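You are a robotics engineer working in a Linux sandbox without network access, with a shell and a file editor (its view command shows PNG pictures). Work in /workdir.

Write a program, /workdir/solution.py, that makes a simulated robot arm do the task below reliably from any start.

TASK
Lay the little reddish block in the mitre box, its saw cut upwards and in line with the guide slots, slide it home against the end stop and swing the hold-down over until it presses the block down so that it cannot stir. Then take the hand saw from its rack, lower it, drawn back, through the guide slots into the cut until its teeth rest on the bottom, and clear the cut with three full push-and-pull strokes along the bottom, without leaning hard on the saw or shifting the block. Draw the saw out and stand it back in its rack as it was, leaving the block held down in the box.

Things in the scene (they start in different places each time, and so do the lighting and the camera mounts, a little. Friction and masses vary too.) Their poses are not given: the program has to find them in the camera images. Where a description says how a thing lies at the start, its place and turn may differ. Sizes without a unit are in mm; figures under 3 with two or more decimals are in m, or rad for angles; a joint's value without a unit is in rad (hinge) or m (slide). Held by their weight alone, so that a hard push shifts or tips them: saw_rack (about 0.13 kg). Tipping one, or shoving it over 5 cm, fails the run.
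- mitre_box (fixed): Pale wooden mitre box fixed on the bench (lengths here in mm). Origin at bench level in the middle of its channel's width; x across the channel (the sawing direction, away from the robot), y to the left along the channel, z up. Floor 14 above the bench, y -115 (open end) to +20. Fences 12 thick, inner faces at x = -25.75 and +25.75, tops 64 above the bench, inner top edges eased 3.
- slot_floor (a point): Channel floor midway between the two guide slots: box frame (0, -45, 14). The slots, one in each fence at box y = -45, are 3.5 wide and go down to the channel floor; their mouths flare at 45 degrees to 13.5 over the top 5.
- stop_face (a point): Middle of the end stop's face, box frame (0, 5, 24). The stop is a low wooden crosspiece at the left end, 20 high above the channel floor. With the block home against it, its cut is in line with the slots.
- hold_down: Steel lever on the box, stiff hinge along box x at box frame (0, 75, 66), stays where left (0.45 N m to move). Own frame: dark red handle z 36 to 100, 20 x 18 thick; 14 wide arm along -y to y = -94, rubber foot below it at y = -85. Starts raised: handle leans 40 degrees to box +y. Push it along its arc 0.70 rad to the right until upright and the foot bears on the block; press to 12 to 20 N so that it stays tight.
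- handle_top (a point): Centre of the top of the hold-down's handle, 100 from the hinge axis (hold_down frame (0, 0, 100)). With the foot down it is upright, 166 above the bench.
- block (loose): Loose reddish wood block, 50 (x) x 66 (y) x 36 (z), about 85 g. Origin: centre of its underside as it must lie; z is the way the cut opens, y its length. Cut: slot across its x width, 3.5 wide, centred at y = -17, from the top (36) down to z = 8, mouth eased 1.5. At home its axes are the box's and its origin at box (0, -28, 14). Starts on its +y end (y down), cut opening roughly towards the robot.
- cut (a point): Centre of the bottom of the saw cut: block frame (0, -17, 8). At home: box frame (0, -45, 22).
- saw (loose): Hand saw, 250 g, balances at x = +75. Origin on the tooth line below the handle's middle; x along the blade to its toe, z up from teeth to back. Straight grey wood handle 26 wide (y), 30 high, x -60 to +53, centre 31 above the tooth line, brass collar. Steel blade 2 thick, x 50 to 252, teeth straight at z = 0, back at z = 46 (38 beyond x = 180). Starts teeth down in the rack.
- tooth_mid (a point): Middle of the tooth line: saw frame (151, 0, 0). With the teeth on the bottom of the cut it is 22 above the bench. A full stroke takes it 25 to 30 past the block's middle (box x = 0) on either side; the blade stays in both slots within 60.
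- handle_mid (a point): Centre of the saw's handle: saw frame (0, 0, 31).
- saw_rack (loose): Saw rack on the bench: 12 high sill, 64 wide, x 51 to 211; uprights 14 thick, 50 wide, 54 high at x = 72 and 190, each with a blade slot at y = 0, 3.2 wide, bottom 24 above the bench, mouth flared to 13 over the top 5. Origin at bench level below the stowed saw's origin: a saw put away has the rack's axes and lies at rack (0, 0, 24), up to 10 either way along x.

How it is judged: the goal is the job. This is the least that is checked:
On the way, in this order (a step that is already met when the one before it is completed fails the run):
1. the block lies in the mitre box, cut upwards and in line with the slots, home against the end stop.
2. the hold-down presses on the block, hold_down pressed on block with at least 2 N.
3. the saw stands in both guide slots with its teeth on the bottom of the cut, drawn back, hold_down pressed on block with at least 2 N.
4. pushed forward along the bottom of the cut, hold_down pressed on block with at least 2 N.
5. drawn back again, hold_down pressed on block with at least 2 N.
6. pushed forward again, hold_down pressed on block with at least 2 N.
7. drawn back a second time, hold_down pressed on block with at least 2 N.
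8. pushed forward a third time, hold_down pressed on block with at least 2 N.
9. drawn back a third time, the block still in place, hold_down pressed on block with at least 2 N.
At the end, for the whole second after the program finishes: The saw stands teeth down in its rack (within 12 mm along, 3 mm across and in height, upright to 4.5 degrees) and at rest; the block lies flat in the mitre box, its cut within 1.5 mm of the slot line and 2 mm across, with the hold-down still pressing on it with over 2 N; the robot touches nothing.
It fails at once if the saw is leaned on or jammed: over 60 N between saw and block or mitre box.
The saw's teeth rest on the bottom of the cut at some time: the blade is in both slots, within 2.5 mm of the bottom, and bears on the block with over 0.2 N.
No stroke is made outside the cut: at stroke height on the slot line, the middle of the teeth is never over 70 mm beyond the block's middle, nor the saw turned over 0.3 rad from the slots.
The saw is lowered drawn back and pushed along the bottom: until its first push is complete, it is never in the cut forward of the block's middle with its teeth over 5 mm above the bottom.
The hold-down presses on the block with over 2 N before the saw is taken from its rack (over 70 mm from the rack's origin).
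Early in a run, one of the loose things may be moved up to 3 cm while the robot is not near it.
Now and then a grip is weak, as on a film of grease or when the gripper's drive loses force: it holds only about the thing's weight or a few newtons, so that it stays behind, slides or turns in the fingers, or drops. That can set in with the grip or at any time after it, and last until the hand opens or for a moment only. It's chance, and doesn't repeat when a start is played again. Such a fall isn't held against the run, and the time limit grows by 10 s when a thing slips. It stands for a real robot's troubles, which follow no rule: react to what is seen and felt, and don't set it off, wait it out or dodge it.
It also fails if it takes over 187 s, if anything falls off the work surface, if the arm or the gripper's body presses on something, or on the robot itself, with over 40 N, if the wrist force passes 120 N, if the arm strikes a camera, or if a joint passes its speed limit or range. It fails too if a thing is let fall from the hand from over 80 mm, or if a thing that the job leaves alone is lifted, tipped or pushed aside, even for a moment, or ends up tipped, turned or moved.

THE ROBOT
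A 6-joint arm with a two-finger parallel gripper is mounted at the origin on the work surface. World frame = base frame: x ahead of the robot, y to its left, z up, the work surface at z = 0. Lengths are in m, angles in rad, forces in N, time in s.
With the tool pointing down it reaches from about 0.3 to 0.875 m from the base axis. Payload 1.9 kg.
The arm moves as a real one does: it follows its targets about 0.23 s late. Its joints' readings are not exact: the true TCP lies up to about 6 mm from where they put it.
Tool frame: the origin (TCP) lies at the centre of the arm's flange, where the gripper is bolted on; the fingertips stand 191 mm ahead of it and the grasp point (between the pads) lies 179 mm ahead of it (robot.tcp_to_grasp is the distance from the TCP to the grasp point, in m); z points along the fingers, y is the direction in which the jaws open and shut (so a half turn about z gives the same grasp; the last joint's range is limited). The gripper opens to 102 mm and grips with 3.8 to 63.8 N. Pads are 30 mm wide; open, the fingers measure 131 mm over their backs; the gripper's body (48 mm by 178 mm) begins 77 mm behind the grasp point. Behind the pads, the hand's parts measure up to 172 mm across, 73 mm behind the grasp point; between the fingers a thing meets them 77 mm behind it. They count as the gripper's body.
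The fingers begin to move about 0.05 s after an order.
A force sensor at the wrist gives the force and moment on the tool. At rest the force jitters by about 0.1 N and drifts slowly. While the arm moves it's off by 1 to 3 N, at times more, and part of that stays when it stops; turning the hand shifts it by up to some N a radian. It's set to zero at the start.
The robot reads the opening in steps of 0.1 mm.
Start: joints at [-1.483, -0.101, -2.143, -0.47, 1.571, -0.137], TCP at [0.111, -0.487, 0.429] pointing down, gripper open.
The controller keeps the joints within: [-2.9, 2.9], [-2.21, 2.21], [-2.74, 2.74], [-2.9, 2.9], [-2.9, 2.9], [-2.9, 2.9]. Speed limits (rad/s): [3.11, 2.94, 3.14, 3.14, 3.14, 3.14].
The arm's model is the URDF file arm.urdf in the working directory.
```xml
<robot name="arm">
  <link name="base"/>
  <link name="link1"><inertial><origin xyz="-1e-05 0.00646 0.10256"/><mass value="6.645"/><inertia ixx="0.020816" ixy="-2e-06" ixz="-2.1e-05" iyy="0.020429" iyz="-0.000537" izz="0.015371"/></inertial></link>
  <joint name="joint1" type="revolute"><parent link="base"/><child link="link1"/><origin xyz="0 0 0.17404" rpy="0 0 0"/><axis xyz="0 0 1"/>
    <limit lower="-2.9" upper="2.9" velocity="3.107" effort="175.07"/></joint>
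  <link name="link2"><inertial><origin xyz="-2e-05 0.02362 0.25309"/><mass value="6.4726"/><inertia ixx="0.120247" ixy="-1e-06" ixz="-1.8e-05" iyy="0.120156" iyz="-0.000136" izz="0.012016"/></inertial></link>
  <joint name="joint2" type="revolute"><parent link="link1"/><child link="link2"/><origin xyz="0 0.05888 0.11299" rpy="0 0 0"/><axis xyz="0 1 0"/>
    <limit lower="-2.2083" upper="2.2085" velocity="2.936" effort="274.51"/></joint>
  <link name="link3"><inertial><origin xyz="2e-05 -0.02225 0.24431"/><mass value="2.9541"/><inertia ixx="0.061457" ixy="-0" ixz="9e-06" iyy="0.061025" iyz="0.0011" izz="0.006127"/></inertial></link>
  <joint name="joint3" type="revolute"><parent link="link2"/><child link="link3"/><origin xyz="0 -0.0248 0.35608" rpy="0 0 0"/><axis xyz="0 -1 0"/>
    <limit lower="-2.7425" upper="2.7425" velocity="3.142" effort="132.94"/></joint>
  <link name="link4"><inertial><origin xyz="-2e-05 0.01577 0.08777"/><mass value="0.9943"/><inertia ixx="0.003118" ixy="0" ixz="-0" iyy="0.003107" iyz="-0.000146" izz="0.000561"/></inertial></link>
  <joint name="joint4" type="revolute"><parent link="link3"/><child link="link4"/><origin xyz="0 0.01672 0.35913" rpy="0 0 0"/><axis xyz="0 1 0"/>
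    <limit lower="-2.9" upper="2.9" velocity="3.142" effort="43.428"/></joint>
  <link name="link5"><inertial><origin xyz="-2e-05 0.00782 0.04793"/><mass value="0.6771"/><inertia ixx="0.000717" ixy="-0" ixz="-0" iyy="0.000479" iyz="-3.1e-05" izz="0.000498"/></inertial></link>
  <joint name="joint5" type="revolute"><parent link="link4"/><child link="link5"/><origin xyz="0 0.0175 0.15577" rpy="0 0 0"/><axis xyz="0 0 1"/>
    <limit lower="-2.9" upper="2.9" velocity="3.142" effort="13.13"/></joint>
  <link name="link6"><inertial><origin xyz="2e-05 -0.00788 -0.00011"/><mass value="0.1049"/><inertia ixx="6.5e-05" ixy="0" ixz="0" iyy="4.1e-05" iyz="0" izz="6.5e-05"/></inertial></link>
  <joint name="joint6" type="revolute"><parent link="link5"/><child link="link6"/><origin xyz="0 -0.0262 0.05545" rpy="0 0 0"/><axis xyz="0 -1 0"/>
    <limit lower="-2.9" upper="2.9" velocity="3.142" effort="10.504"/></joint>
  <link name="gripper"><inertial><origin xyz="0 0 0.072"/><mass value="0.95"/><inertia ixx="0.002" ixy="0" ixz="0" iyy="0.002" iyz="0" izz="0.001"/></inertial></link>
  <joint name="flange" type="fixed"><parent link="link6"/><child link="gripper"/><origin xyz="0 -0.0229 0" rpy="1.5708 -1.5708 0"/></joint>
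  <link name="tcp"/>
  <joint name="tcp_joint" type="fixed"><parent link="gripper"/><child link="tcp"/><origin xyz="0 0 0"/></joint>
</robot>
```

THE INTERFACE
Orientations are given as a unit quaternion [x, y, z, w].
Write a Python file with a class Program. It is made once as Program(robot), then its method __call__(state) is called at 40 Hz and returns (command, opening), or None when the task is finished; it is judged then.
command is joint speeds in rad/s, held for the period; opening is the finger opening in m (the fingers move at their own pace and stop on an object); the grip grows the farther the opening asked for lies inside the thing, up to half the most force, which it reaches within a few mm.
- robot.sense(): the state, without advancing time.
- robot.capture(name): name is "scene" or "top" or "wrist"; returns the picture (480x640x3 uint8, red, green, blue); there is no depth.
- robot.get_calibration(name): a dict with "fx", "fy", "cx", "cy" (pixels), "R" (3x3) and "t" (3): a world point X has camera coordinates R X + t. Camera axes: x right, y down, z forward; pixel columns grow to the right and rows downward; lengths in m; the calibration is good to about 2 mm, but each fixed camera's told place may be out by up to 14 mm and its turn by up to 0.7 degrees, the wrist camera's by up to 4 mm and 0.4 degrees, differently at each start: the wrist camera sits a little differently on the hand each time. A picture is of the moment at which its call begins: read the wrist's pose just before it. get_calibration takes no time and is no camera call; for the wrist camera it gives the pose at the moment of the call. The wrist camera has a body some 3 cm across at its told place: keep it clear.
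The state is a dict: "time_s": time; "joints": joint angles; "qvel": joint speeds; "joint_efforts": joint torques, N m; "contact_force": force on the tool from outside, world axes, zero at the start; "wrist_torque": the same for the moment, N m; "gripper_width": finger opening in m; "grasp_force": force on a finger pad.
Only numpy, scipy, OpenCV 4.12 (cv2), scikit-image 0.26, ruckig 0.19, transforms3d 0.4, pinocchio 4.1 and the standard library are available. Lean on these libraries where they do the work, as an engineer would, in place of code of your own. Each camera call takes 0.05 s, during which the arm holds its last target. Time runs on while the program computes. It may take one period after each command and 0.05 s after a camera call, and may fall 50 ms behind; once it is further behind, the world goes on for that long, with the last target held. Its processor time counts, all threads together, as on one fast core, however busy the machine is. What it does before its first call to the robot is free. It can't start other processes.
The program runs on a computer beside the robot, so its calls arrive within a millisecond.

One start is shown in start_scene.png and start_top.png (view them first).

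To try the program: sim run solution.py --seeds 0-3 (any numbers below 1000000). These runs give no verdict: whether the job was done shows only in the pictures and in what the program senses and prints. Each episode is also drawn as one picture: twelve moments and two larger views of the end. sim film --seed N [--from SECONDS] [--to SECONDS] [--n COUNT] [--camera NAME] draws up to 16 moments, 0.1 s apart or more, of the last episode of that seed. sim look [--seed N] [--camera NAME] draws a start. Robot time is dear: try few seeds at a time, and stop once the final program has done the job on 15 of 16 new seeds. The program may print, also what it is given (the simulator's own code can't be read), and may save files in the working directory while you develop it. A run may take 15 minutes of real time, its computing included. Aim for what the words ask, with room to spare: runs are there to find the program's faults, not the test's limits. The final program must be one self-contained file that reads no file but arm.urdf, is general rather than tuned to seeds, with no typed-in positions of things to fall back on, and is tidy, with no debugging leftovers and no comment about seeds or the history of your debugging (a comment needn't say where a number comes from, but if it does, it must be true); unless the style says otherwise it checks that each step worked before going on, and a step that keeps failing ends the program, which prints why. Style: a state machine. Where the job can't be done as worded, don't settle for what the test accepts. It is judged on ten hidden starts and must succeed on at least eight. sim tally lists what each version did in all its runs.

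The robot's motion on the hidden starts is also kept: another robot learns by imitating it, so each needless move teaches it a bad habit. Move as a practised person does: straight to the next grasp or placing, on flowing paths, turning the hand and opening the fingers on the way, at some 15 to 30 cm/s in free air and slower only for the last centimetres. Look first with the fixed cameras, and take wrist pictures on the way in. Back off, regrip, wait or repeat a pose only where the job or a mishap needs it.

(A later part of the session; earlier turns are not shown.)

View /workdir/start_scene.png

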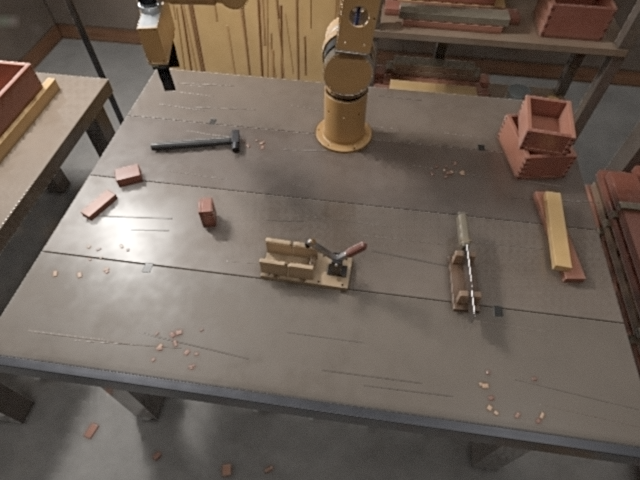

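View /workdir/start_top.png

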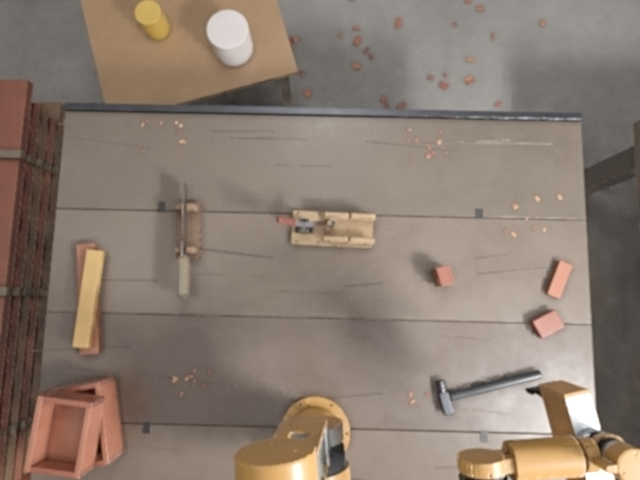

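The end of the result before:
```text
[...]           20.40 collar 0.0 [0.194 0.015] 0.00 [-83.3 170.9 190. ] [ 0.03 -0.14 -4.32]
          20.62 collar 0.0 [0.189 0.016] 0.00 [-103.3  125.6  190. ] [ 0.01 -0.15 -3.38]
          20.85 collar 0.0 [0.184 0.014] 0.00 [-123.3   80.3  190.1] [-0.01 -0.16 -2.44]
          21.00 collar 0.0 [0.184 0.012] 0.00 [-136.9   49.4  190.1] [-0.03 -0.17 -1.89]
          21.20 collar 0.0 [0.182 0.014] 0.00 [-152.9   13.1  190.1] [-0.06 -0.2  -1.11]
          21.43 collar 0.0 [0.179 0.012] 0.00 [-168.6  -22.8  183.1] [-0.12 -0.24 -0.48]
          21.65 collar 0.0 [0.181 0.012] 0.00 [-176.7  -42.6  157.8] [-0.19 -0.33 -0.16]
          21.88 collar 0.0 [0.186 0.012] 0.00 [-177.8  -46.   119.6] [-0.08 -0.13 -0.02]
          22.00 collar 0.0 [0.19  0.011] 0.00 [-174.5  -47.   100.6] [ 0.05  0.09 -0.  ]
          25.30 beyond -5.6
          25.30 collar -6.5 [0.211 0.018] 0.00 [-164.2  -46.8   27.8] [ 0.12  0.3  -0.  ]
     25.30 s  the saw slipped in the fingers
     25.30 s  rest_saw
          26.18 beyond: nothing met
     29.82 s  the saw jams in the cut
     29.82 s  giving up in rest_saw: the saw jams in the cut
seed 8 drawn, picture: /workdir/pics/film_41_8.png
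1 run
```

View /workdir/pics/m2.png

```bash
cd /workdir; python3 dev/show.py tb_8 21.9 30;cp pics/m.png pics/m3.png;  python3 dev/show.py ta_18 5 13
```

View /workdir/pics/m3.png

View /workdir/pics/m.png

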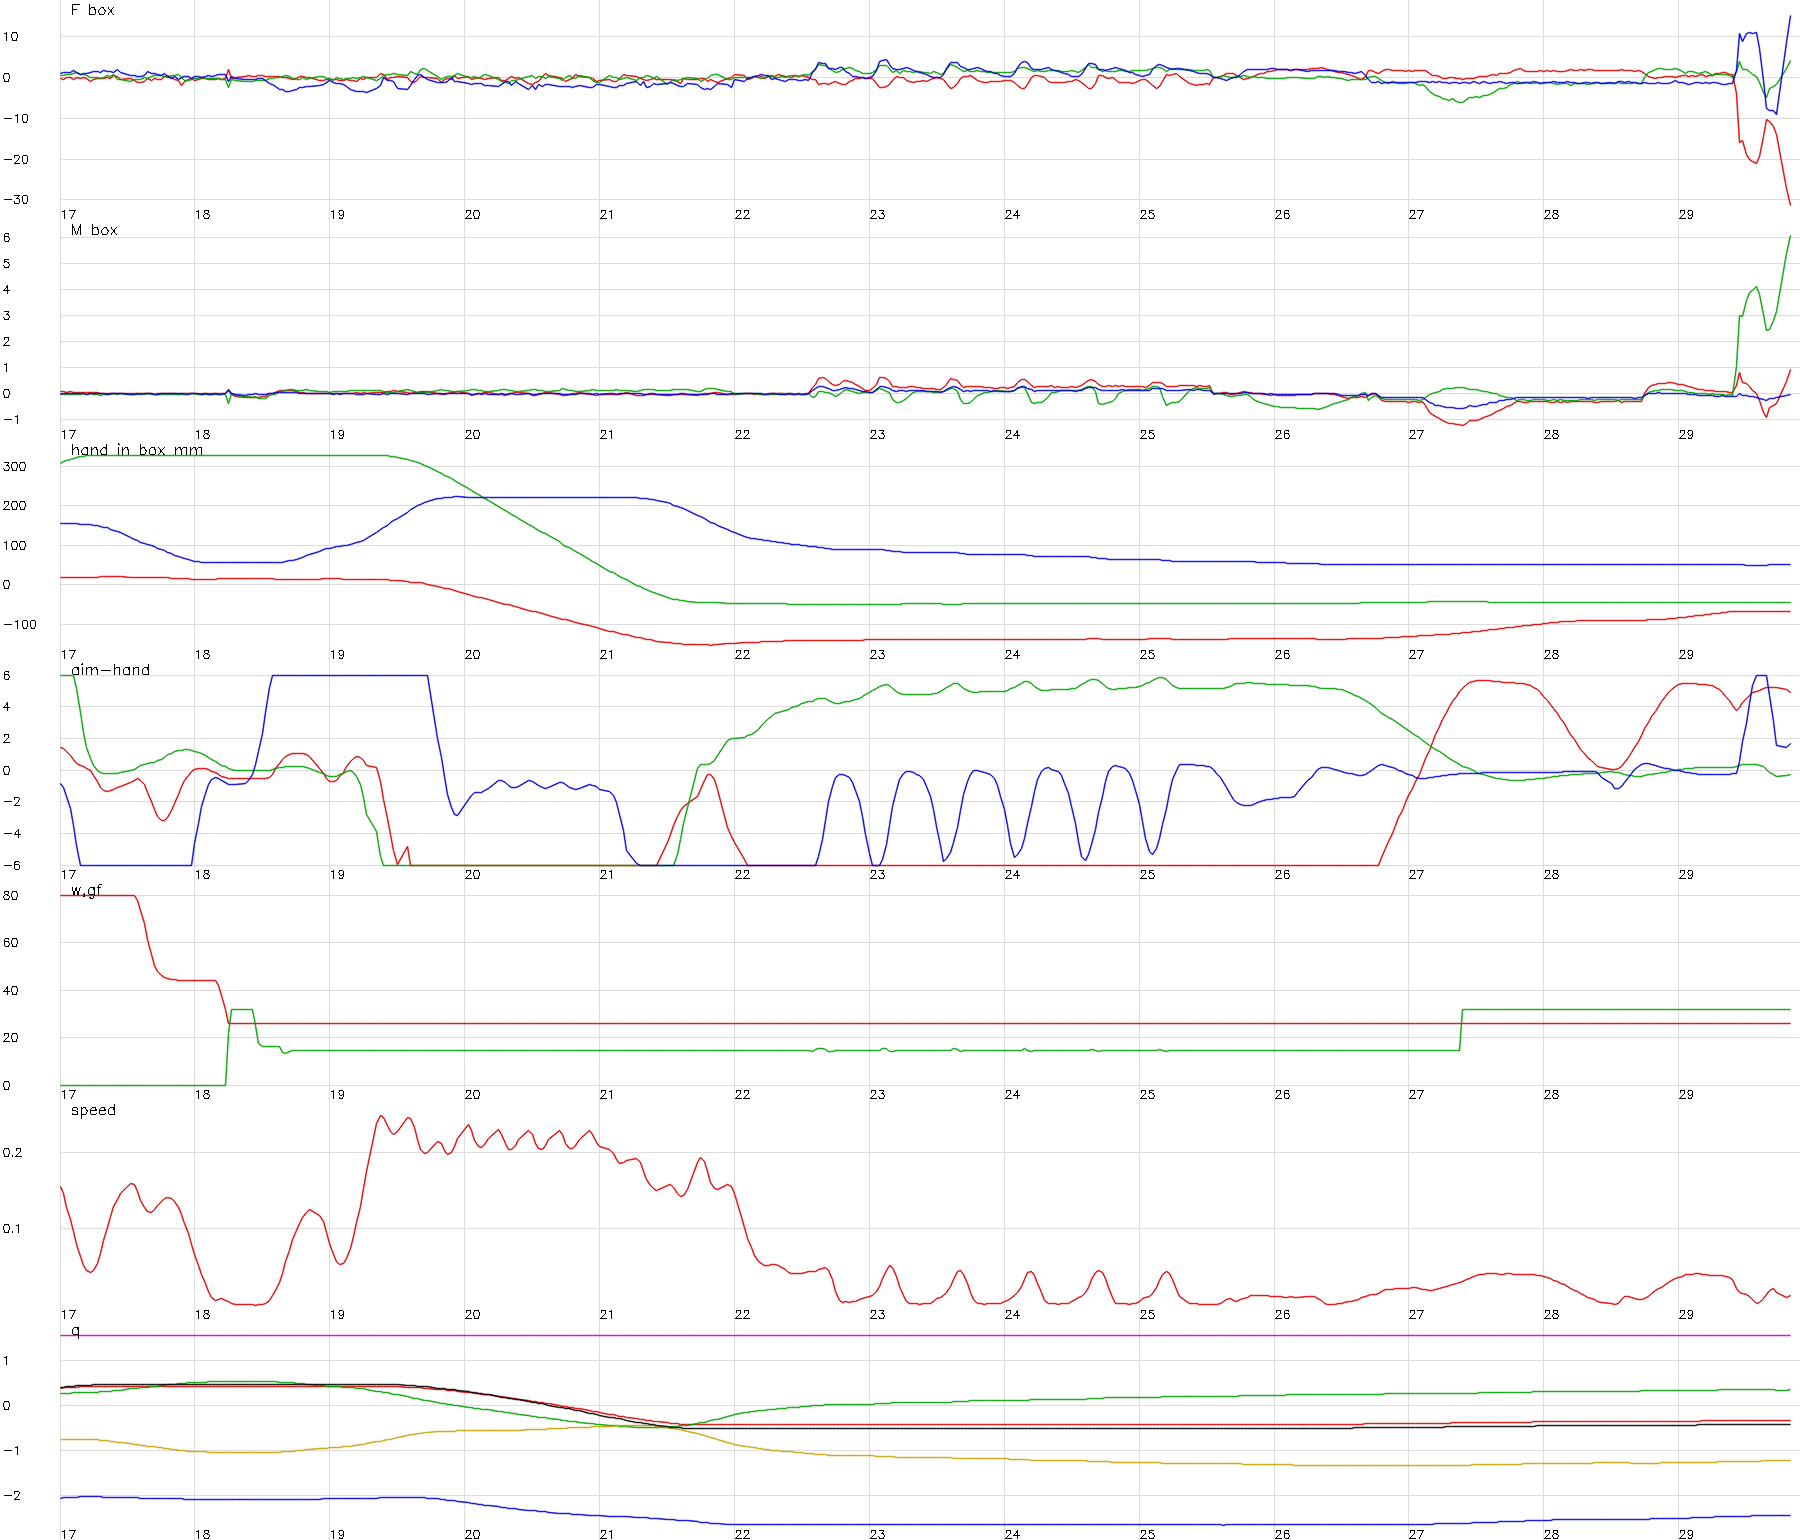

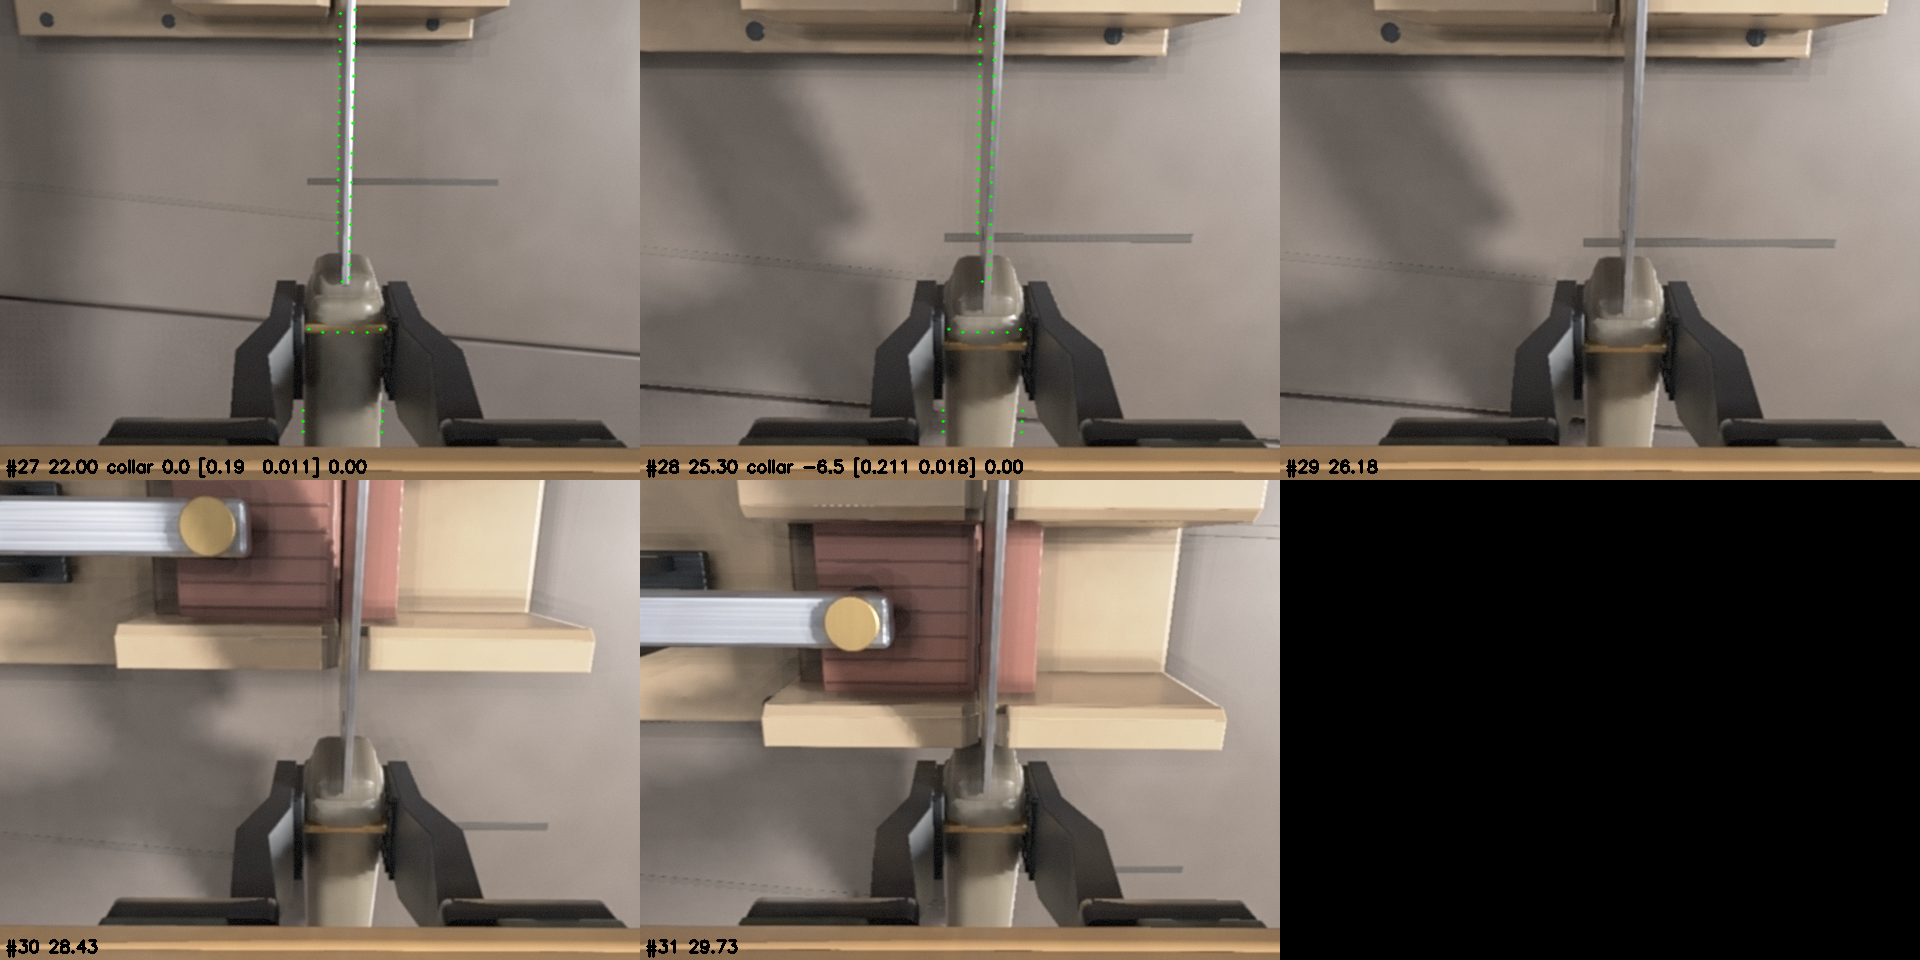

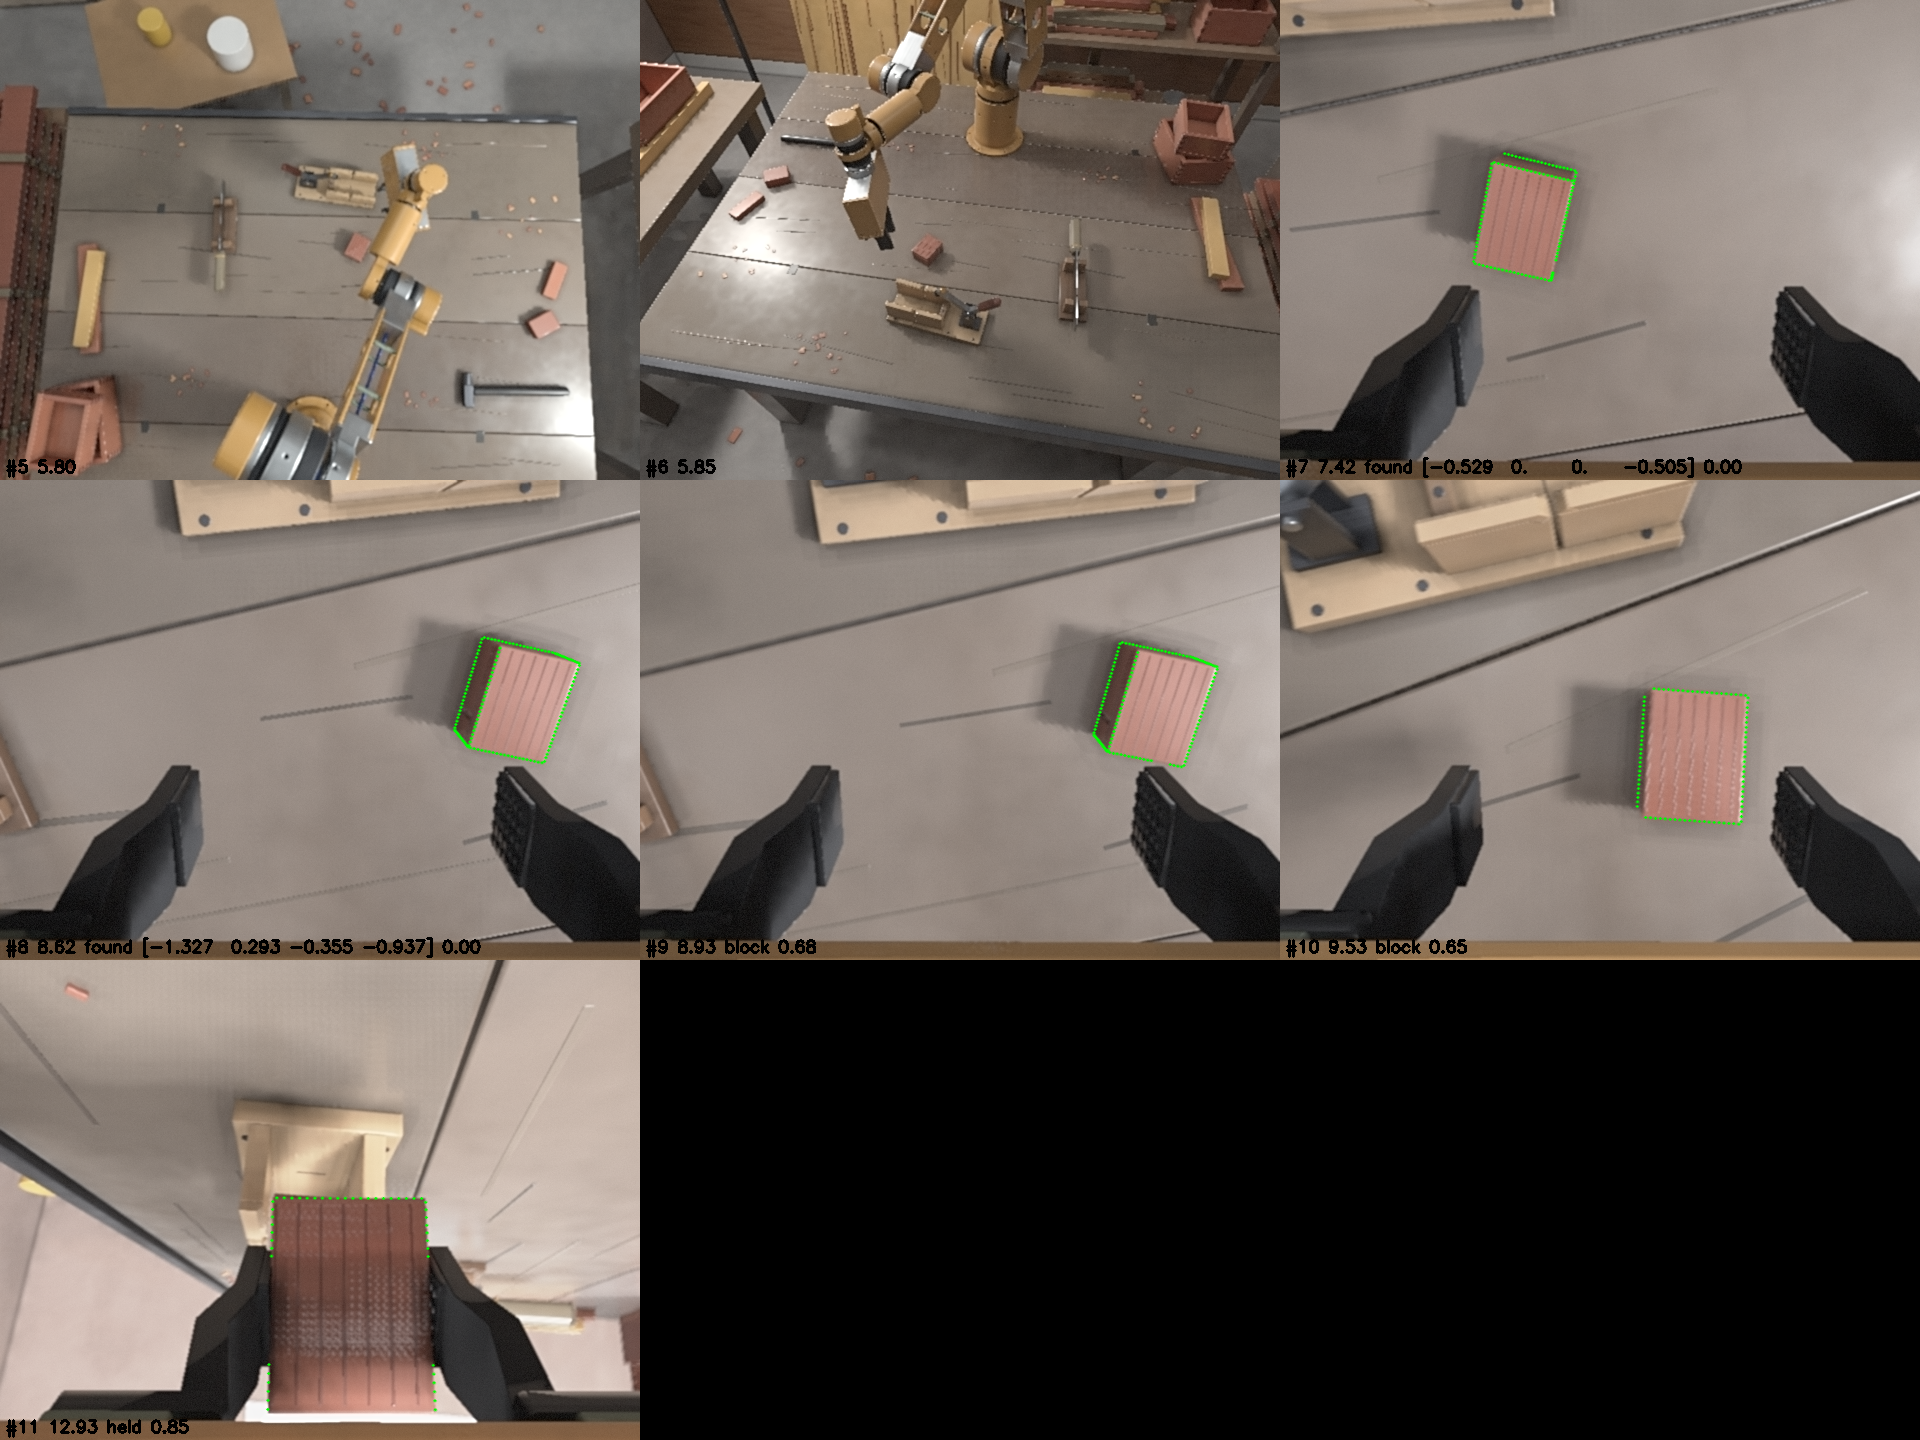

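```bash
cd /workdir; python3 - <<'E'
s=open('dev/part3.py').read()
s=s.replace("SAW_GRIP = pose(mm(26, 0, 31), DOWN)       # the hand in the saw's frame\n","SAW_HOLD = mm(26, 0, 31)                   # the front of the handle, close to the saw's balance\n")
s=s.replace("SAW_GRIP[:3, 3]","SAW_HOLD").replace("SAW_GRIP","self.saw_grip")
s=s.replace('''        self.saw_offset = 0.0 ''','''        self.saw_grip = None                           # the hand in the saw's frame
        self.saw_offset = 0.0 ''')
s=s.replace('''    # States of the job
''','''    def grip_for_saw(self, saw):
        """Straight down on the handle, or leaning away from the base if the elbow needs the room."""
        places = [saw, saw_in_cut(self.box, -HALF_STROKE - 8 * MM)]
        places += [shifted(T, Z * 0.04) for T in places]
        for degrees in range(0, 36, 5):
            grip = pose(SAW_HOLD, rot(Y * np.radians(degrees)) @ DOWN)
            if all(self.arm.joints_for(T @ grip) is not None for T in places):
                return grip
        raise Mishap("the arm cannot reach to saw there")

    # States of the job
''').replace("# Choosing a grip on the block","# Choosing grips")
s=s.replace('''        self.arm.move(above(0.1))
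        yield from self.wait(0.6)''','''        self.saw_grip = self.grip_for_saw(self.saw_home)
        self.arm.move(above(0.1))
        yield from self.wait(0.6)''')
s=s.replace('''    def fetch_saw(self):
        def above(height):
            return shifted(self.saw_home @ self.saw_grip, Z * height)''','''    def fetch_saw(self):
        def above(height):
            return self.saw_home @ self.saw_grip @ pose(-Z * height)''')
s=s.replace('''        self.arm.move(shifted(saw @ self.saw_grip, Z * 0.05), BRISK)
''','''        self.saw_grip = self.grip_for_saw(saw)
        self.arm.move(shifted(saw @ self.saw_grip, Z * 0.05), BRISK)
''')
s=s.replace('''    def give_way(self, direction, point=(0, 0, 0)):
        """Yield a little to a sideways force."""
        force = self.push_on(direction, point)''','''    def give_way(self, direction, point):
        """Yield a little to a sideways force on a point of the thing held."""
        force = self.push_on(direction, apply(self.held, point))''')
s=s.replace("self.give_way(self.box[:3, 0]))","self.give_way(self.box[:3, 0], mm(0, 0, -10)))").replace("mm(130, 0, 20)","mm(156, 0, 10)").replace("apply(inv(self.hand) @ self.box, mm(0, -45, 35))","apply(inv(self.hand @ self.held) @ self.box, mm(0, -45, 35))")
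s=s.replace('''            allowed = creep if held_up else''','''            if held_up:
                speed = min(speed, 0.025)
            allowed = creep if held_up else''')
s=s.replace('''    def saw_to(self, travel, speed=0.1, play=1 * MM):
        """One pass along the bottom of the cut, keeping a light pressure on the teeth."""''','''    def saw_to(self, travel, speed=0.1, play=1 * MM, most=22):
        """One pass along the bottom with a light pressure on the teeth; returns whether it went freely."""''')
s=s.replace('''            if norm(force) > 25:
                self.arm.halt()
                raise Mishap("the saw jams in the cut")
''','''            if norm(force) > most:
                self.arm.halt()
                self.arm.nudge(forwards * ((self.hand - self.arm.aim)[:3, 3] @ forwards))
                return False
''').replace('''            self.arm.nudge(-Z * sink)
            yield
''','''            self.arm.nudge(-Z * sink)
            yield
        return True
''')
s=s.replace('''                yield from self.saw_to(travel)
''','''                if not (yield from self.saw_to(travel)):
                    raise Mishap("the saw jams in the cut", self.enter_cut)
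''')
s=s.replace('''            for travel in (HALF_STROKE, BALANCED, BALANCED):
                slid = collar_shift(self.look(), self.hand @ self.held, 45 * MM) or 0.0
                yield from self.saw_to(travel - max(slid, -10 * MM), 0.04, 6 * MM)
''','''            for short, speed in ((12 * MM, 0.04), (0, 0.012), (0, 0.012)):
                slid = collar_shift(self.look(), self.hand @ self.held, 45 * MM) or 0.0
                if not (yield from self.saw_to(BALANCED - short - max(slid, -10 * MM), speed, 6 * MM, 15)):
                    break
''')
s=s.replace('''            self.droop = 1.1 if shift is None else np.clip((shift - self.collar) / (12 * MM), 0, 1.1)''','''            self.droop = 1.1 if shift is None else np.clip((shift - self.collar) / (12 * MM), -0.01, 1.1)''')
s=s.replace('''        if in_cut or in_rack:
            saw = saw_in_cut''','''        if self.droop < 0 and self.strokes_left == 3:
            in_cut = False          # it may be toe up, and the first push must go along the bottom
        if in_cut or in_rack:
            saw = saw_in_cut''')
s=s.replace('''        if beyond is None or beyond < -4 * MM:
            raise Mishap("the saw does not lie level''','''        if beyond is None or beyond < -4 * MM:
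            self.droop = -0.01 if beyond is None else -beyond / 0.15
            raise Mishap("the saw does not lie level''')
s=s.replace('''        yield from self.travel(0.28)
        self.check_held_saw(self.look())
        self.arm.move_by(Z * (top - self.arm.goal[2, 3]))
        yield from self.travel(self.arm.time_left - 0.22)
''','''        yield from self.travel(0.45)
        self.arm.move_by(Z * (top - self.arm.goal[2, 3]))
        yield from self.wait(0.15)
        self.check_held_saw(self.look())
        yield from self.wait(0.15)
''')
s=s.replace('self.sensed["grasp_force"] < 15','self.sensed["grasp_force"] < 10')
open('dev/part3.py','w').write(s)
s=open('dev/tamper.sh').read()
s=s.replace("""    return out[0], _t['w'] + dict(open=0.002, slack=-0.00025)['$6']""","""    _t['d'] = _t.get('d', -0.0001) + np.clip(self.sensed['grasp_force'] - 3.0, -2, 4) * 6e-6
    return out[0], _t['w'] + dict(open=0.002, slack=_t['d'])['$6']""")
open('dev/tamper.sh','w').write(s)
E
dev/build.sh; dev/tamper.sh 8 tb enter_cut 0 9 slack | sed -n '/fetch_saw/,$p;1,2p'; python3 dev/show.py tb_8 16 30
```

View /workdir/pics/m2.png

View /workdir/pics/m.png

```text
seed 8: ran (41.55 s)
  peaks (forces smoothed over 0.04 s; joint_speed as a share of its limit): {'wrist_N': 23.01, 'joint_speed': 0.63}
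     15.60 s  fetch_saw
          16.60 rack       0.64 [470.7 297.7   0.5] [ 0.03 -0.   -2.47]
          17.18 rack       0.75 [470.6 297.6   0.1] [-0.    0.01 -2.69]
          17.18 offset -0.004249999999999986
          18.02 collar -0.0007499999999999798
     18.02 s  enter_cut
          TAMPER slack at 18.025
          18.55 collar 2.25 [0.218 0.029] 0.00 [-12.3 331.9  41.8] [-0.02  0.12 -7.76]
     18.55 s  the saw slipped in the fingers
     18.80 s  rest_saw
          21.65 beyond: nothing met
          22.05 rested False True 0.0010000000000000564
          22.73 collar 2.0816681711721685e-17
     22.73 s  enter_cut
          23.25 collar 0.0 [0.23  0.026] 0.00 [-11.1 331.7  41.9] [-0.02  0.14 -7.77]
          24.93 collar 0.25 [0.202 0.029] 0.00 [-130.2   61.2  191.1] [-0.03 -0.29 -2.08]
          25.73 collar 0.0 [0.228 0.035] 0.00 [-178.   -45.2  110.8] [-0.07 -0.15 -0.04]
          27.82 beyond 0.6
          27.82 collar 0.0 [0.232 0.037] 0.00 [-178.6  -45.2   21.3] [-0.04 -0.07  0.  ]
     27.82 s  clear_cut
          28.93 collar 0.0 [0.24  0.041] 0.00 [-123.9  -44.6   21.3] [-0.01 -0.02  0.02]
          30.02 collar 0.0 [0.234 0.035] 0.00 [-177.8  -45.2   21. ] [-0.01 -0.05 -0.02]
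          31.12 collar 0.0 [0.237 0.04 ] 0.00 [-123.9  -44.7   21.2] [-0.03 -0.03  0.01]
          32.23 collar 0.0 [0.233 0.034] 0.00 [-177.7  -45.3   20.9] [-0.   -0.06 -0.01]
          33.33 collar 0.0 [0.238 0.041] 0.00 [-123.9  -44.6   21. ] [-0.03 -0.03  0.01]
          34.42 collar 0.0 [0.243 0.035] 0.00 [-177.8  -45.4   20.7] [ 0.   -0.05 -0.02]
     34.42 s  stow_saw
          34.95 collar 0.0 [0.236 0.037] 0.00 [-180.6  -44.6   38.2] [0.09 0.25 0.  ]
          36.62 collar 0.0 [0.204 0.028] 0.00 [-59.2 224.2 189.3] [-0.05  0.01 -5.61]
          37.17 collar 0.0 [0.216 0.022] 0.00 [-14.2 324.8 166.8] [ 0.01 -0.09 -7.55]
          37.17 rack       0.74 [470.8 297.5   0.8] [-0.01  0.   -2.88]
          37.62 collar 0.0 [0.212 0.025] 0.00 [-11.3 331.1  93.3] [-0.06  0.01 -7.94]
          37.62 rack       0.73 [470.5 297.4   0.2] [ 0.    0.   -2.88]
          39.35 beyond 0.3
     39.35 s  leave_saw
          40.20 rack       0.71 [470.4 297.3   0.6] [ 0.  -0.  -2.9]
          40.20 stowed 0.001250000000000022 0.76 [-1.4  0.9 23.5] [-0.    0.    0.07]
     40.20 s  job done
seed 8 drawn, picture: /workdir/pics/film_42_8.png
1 run
```

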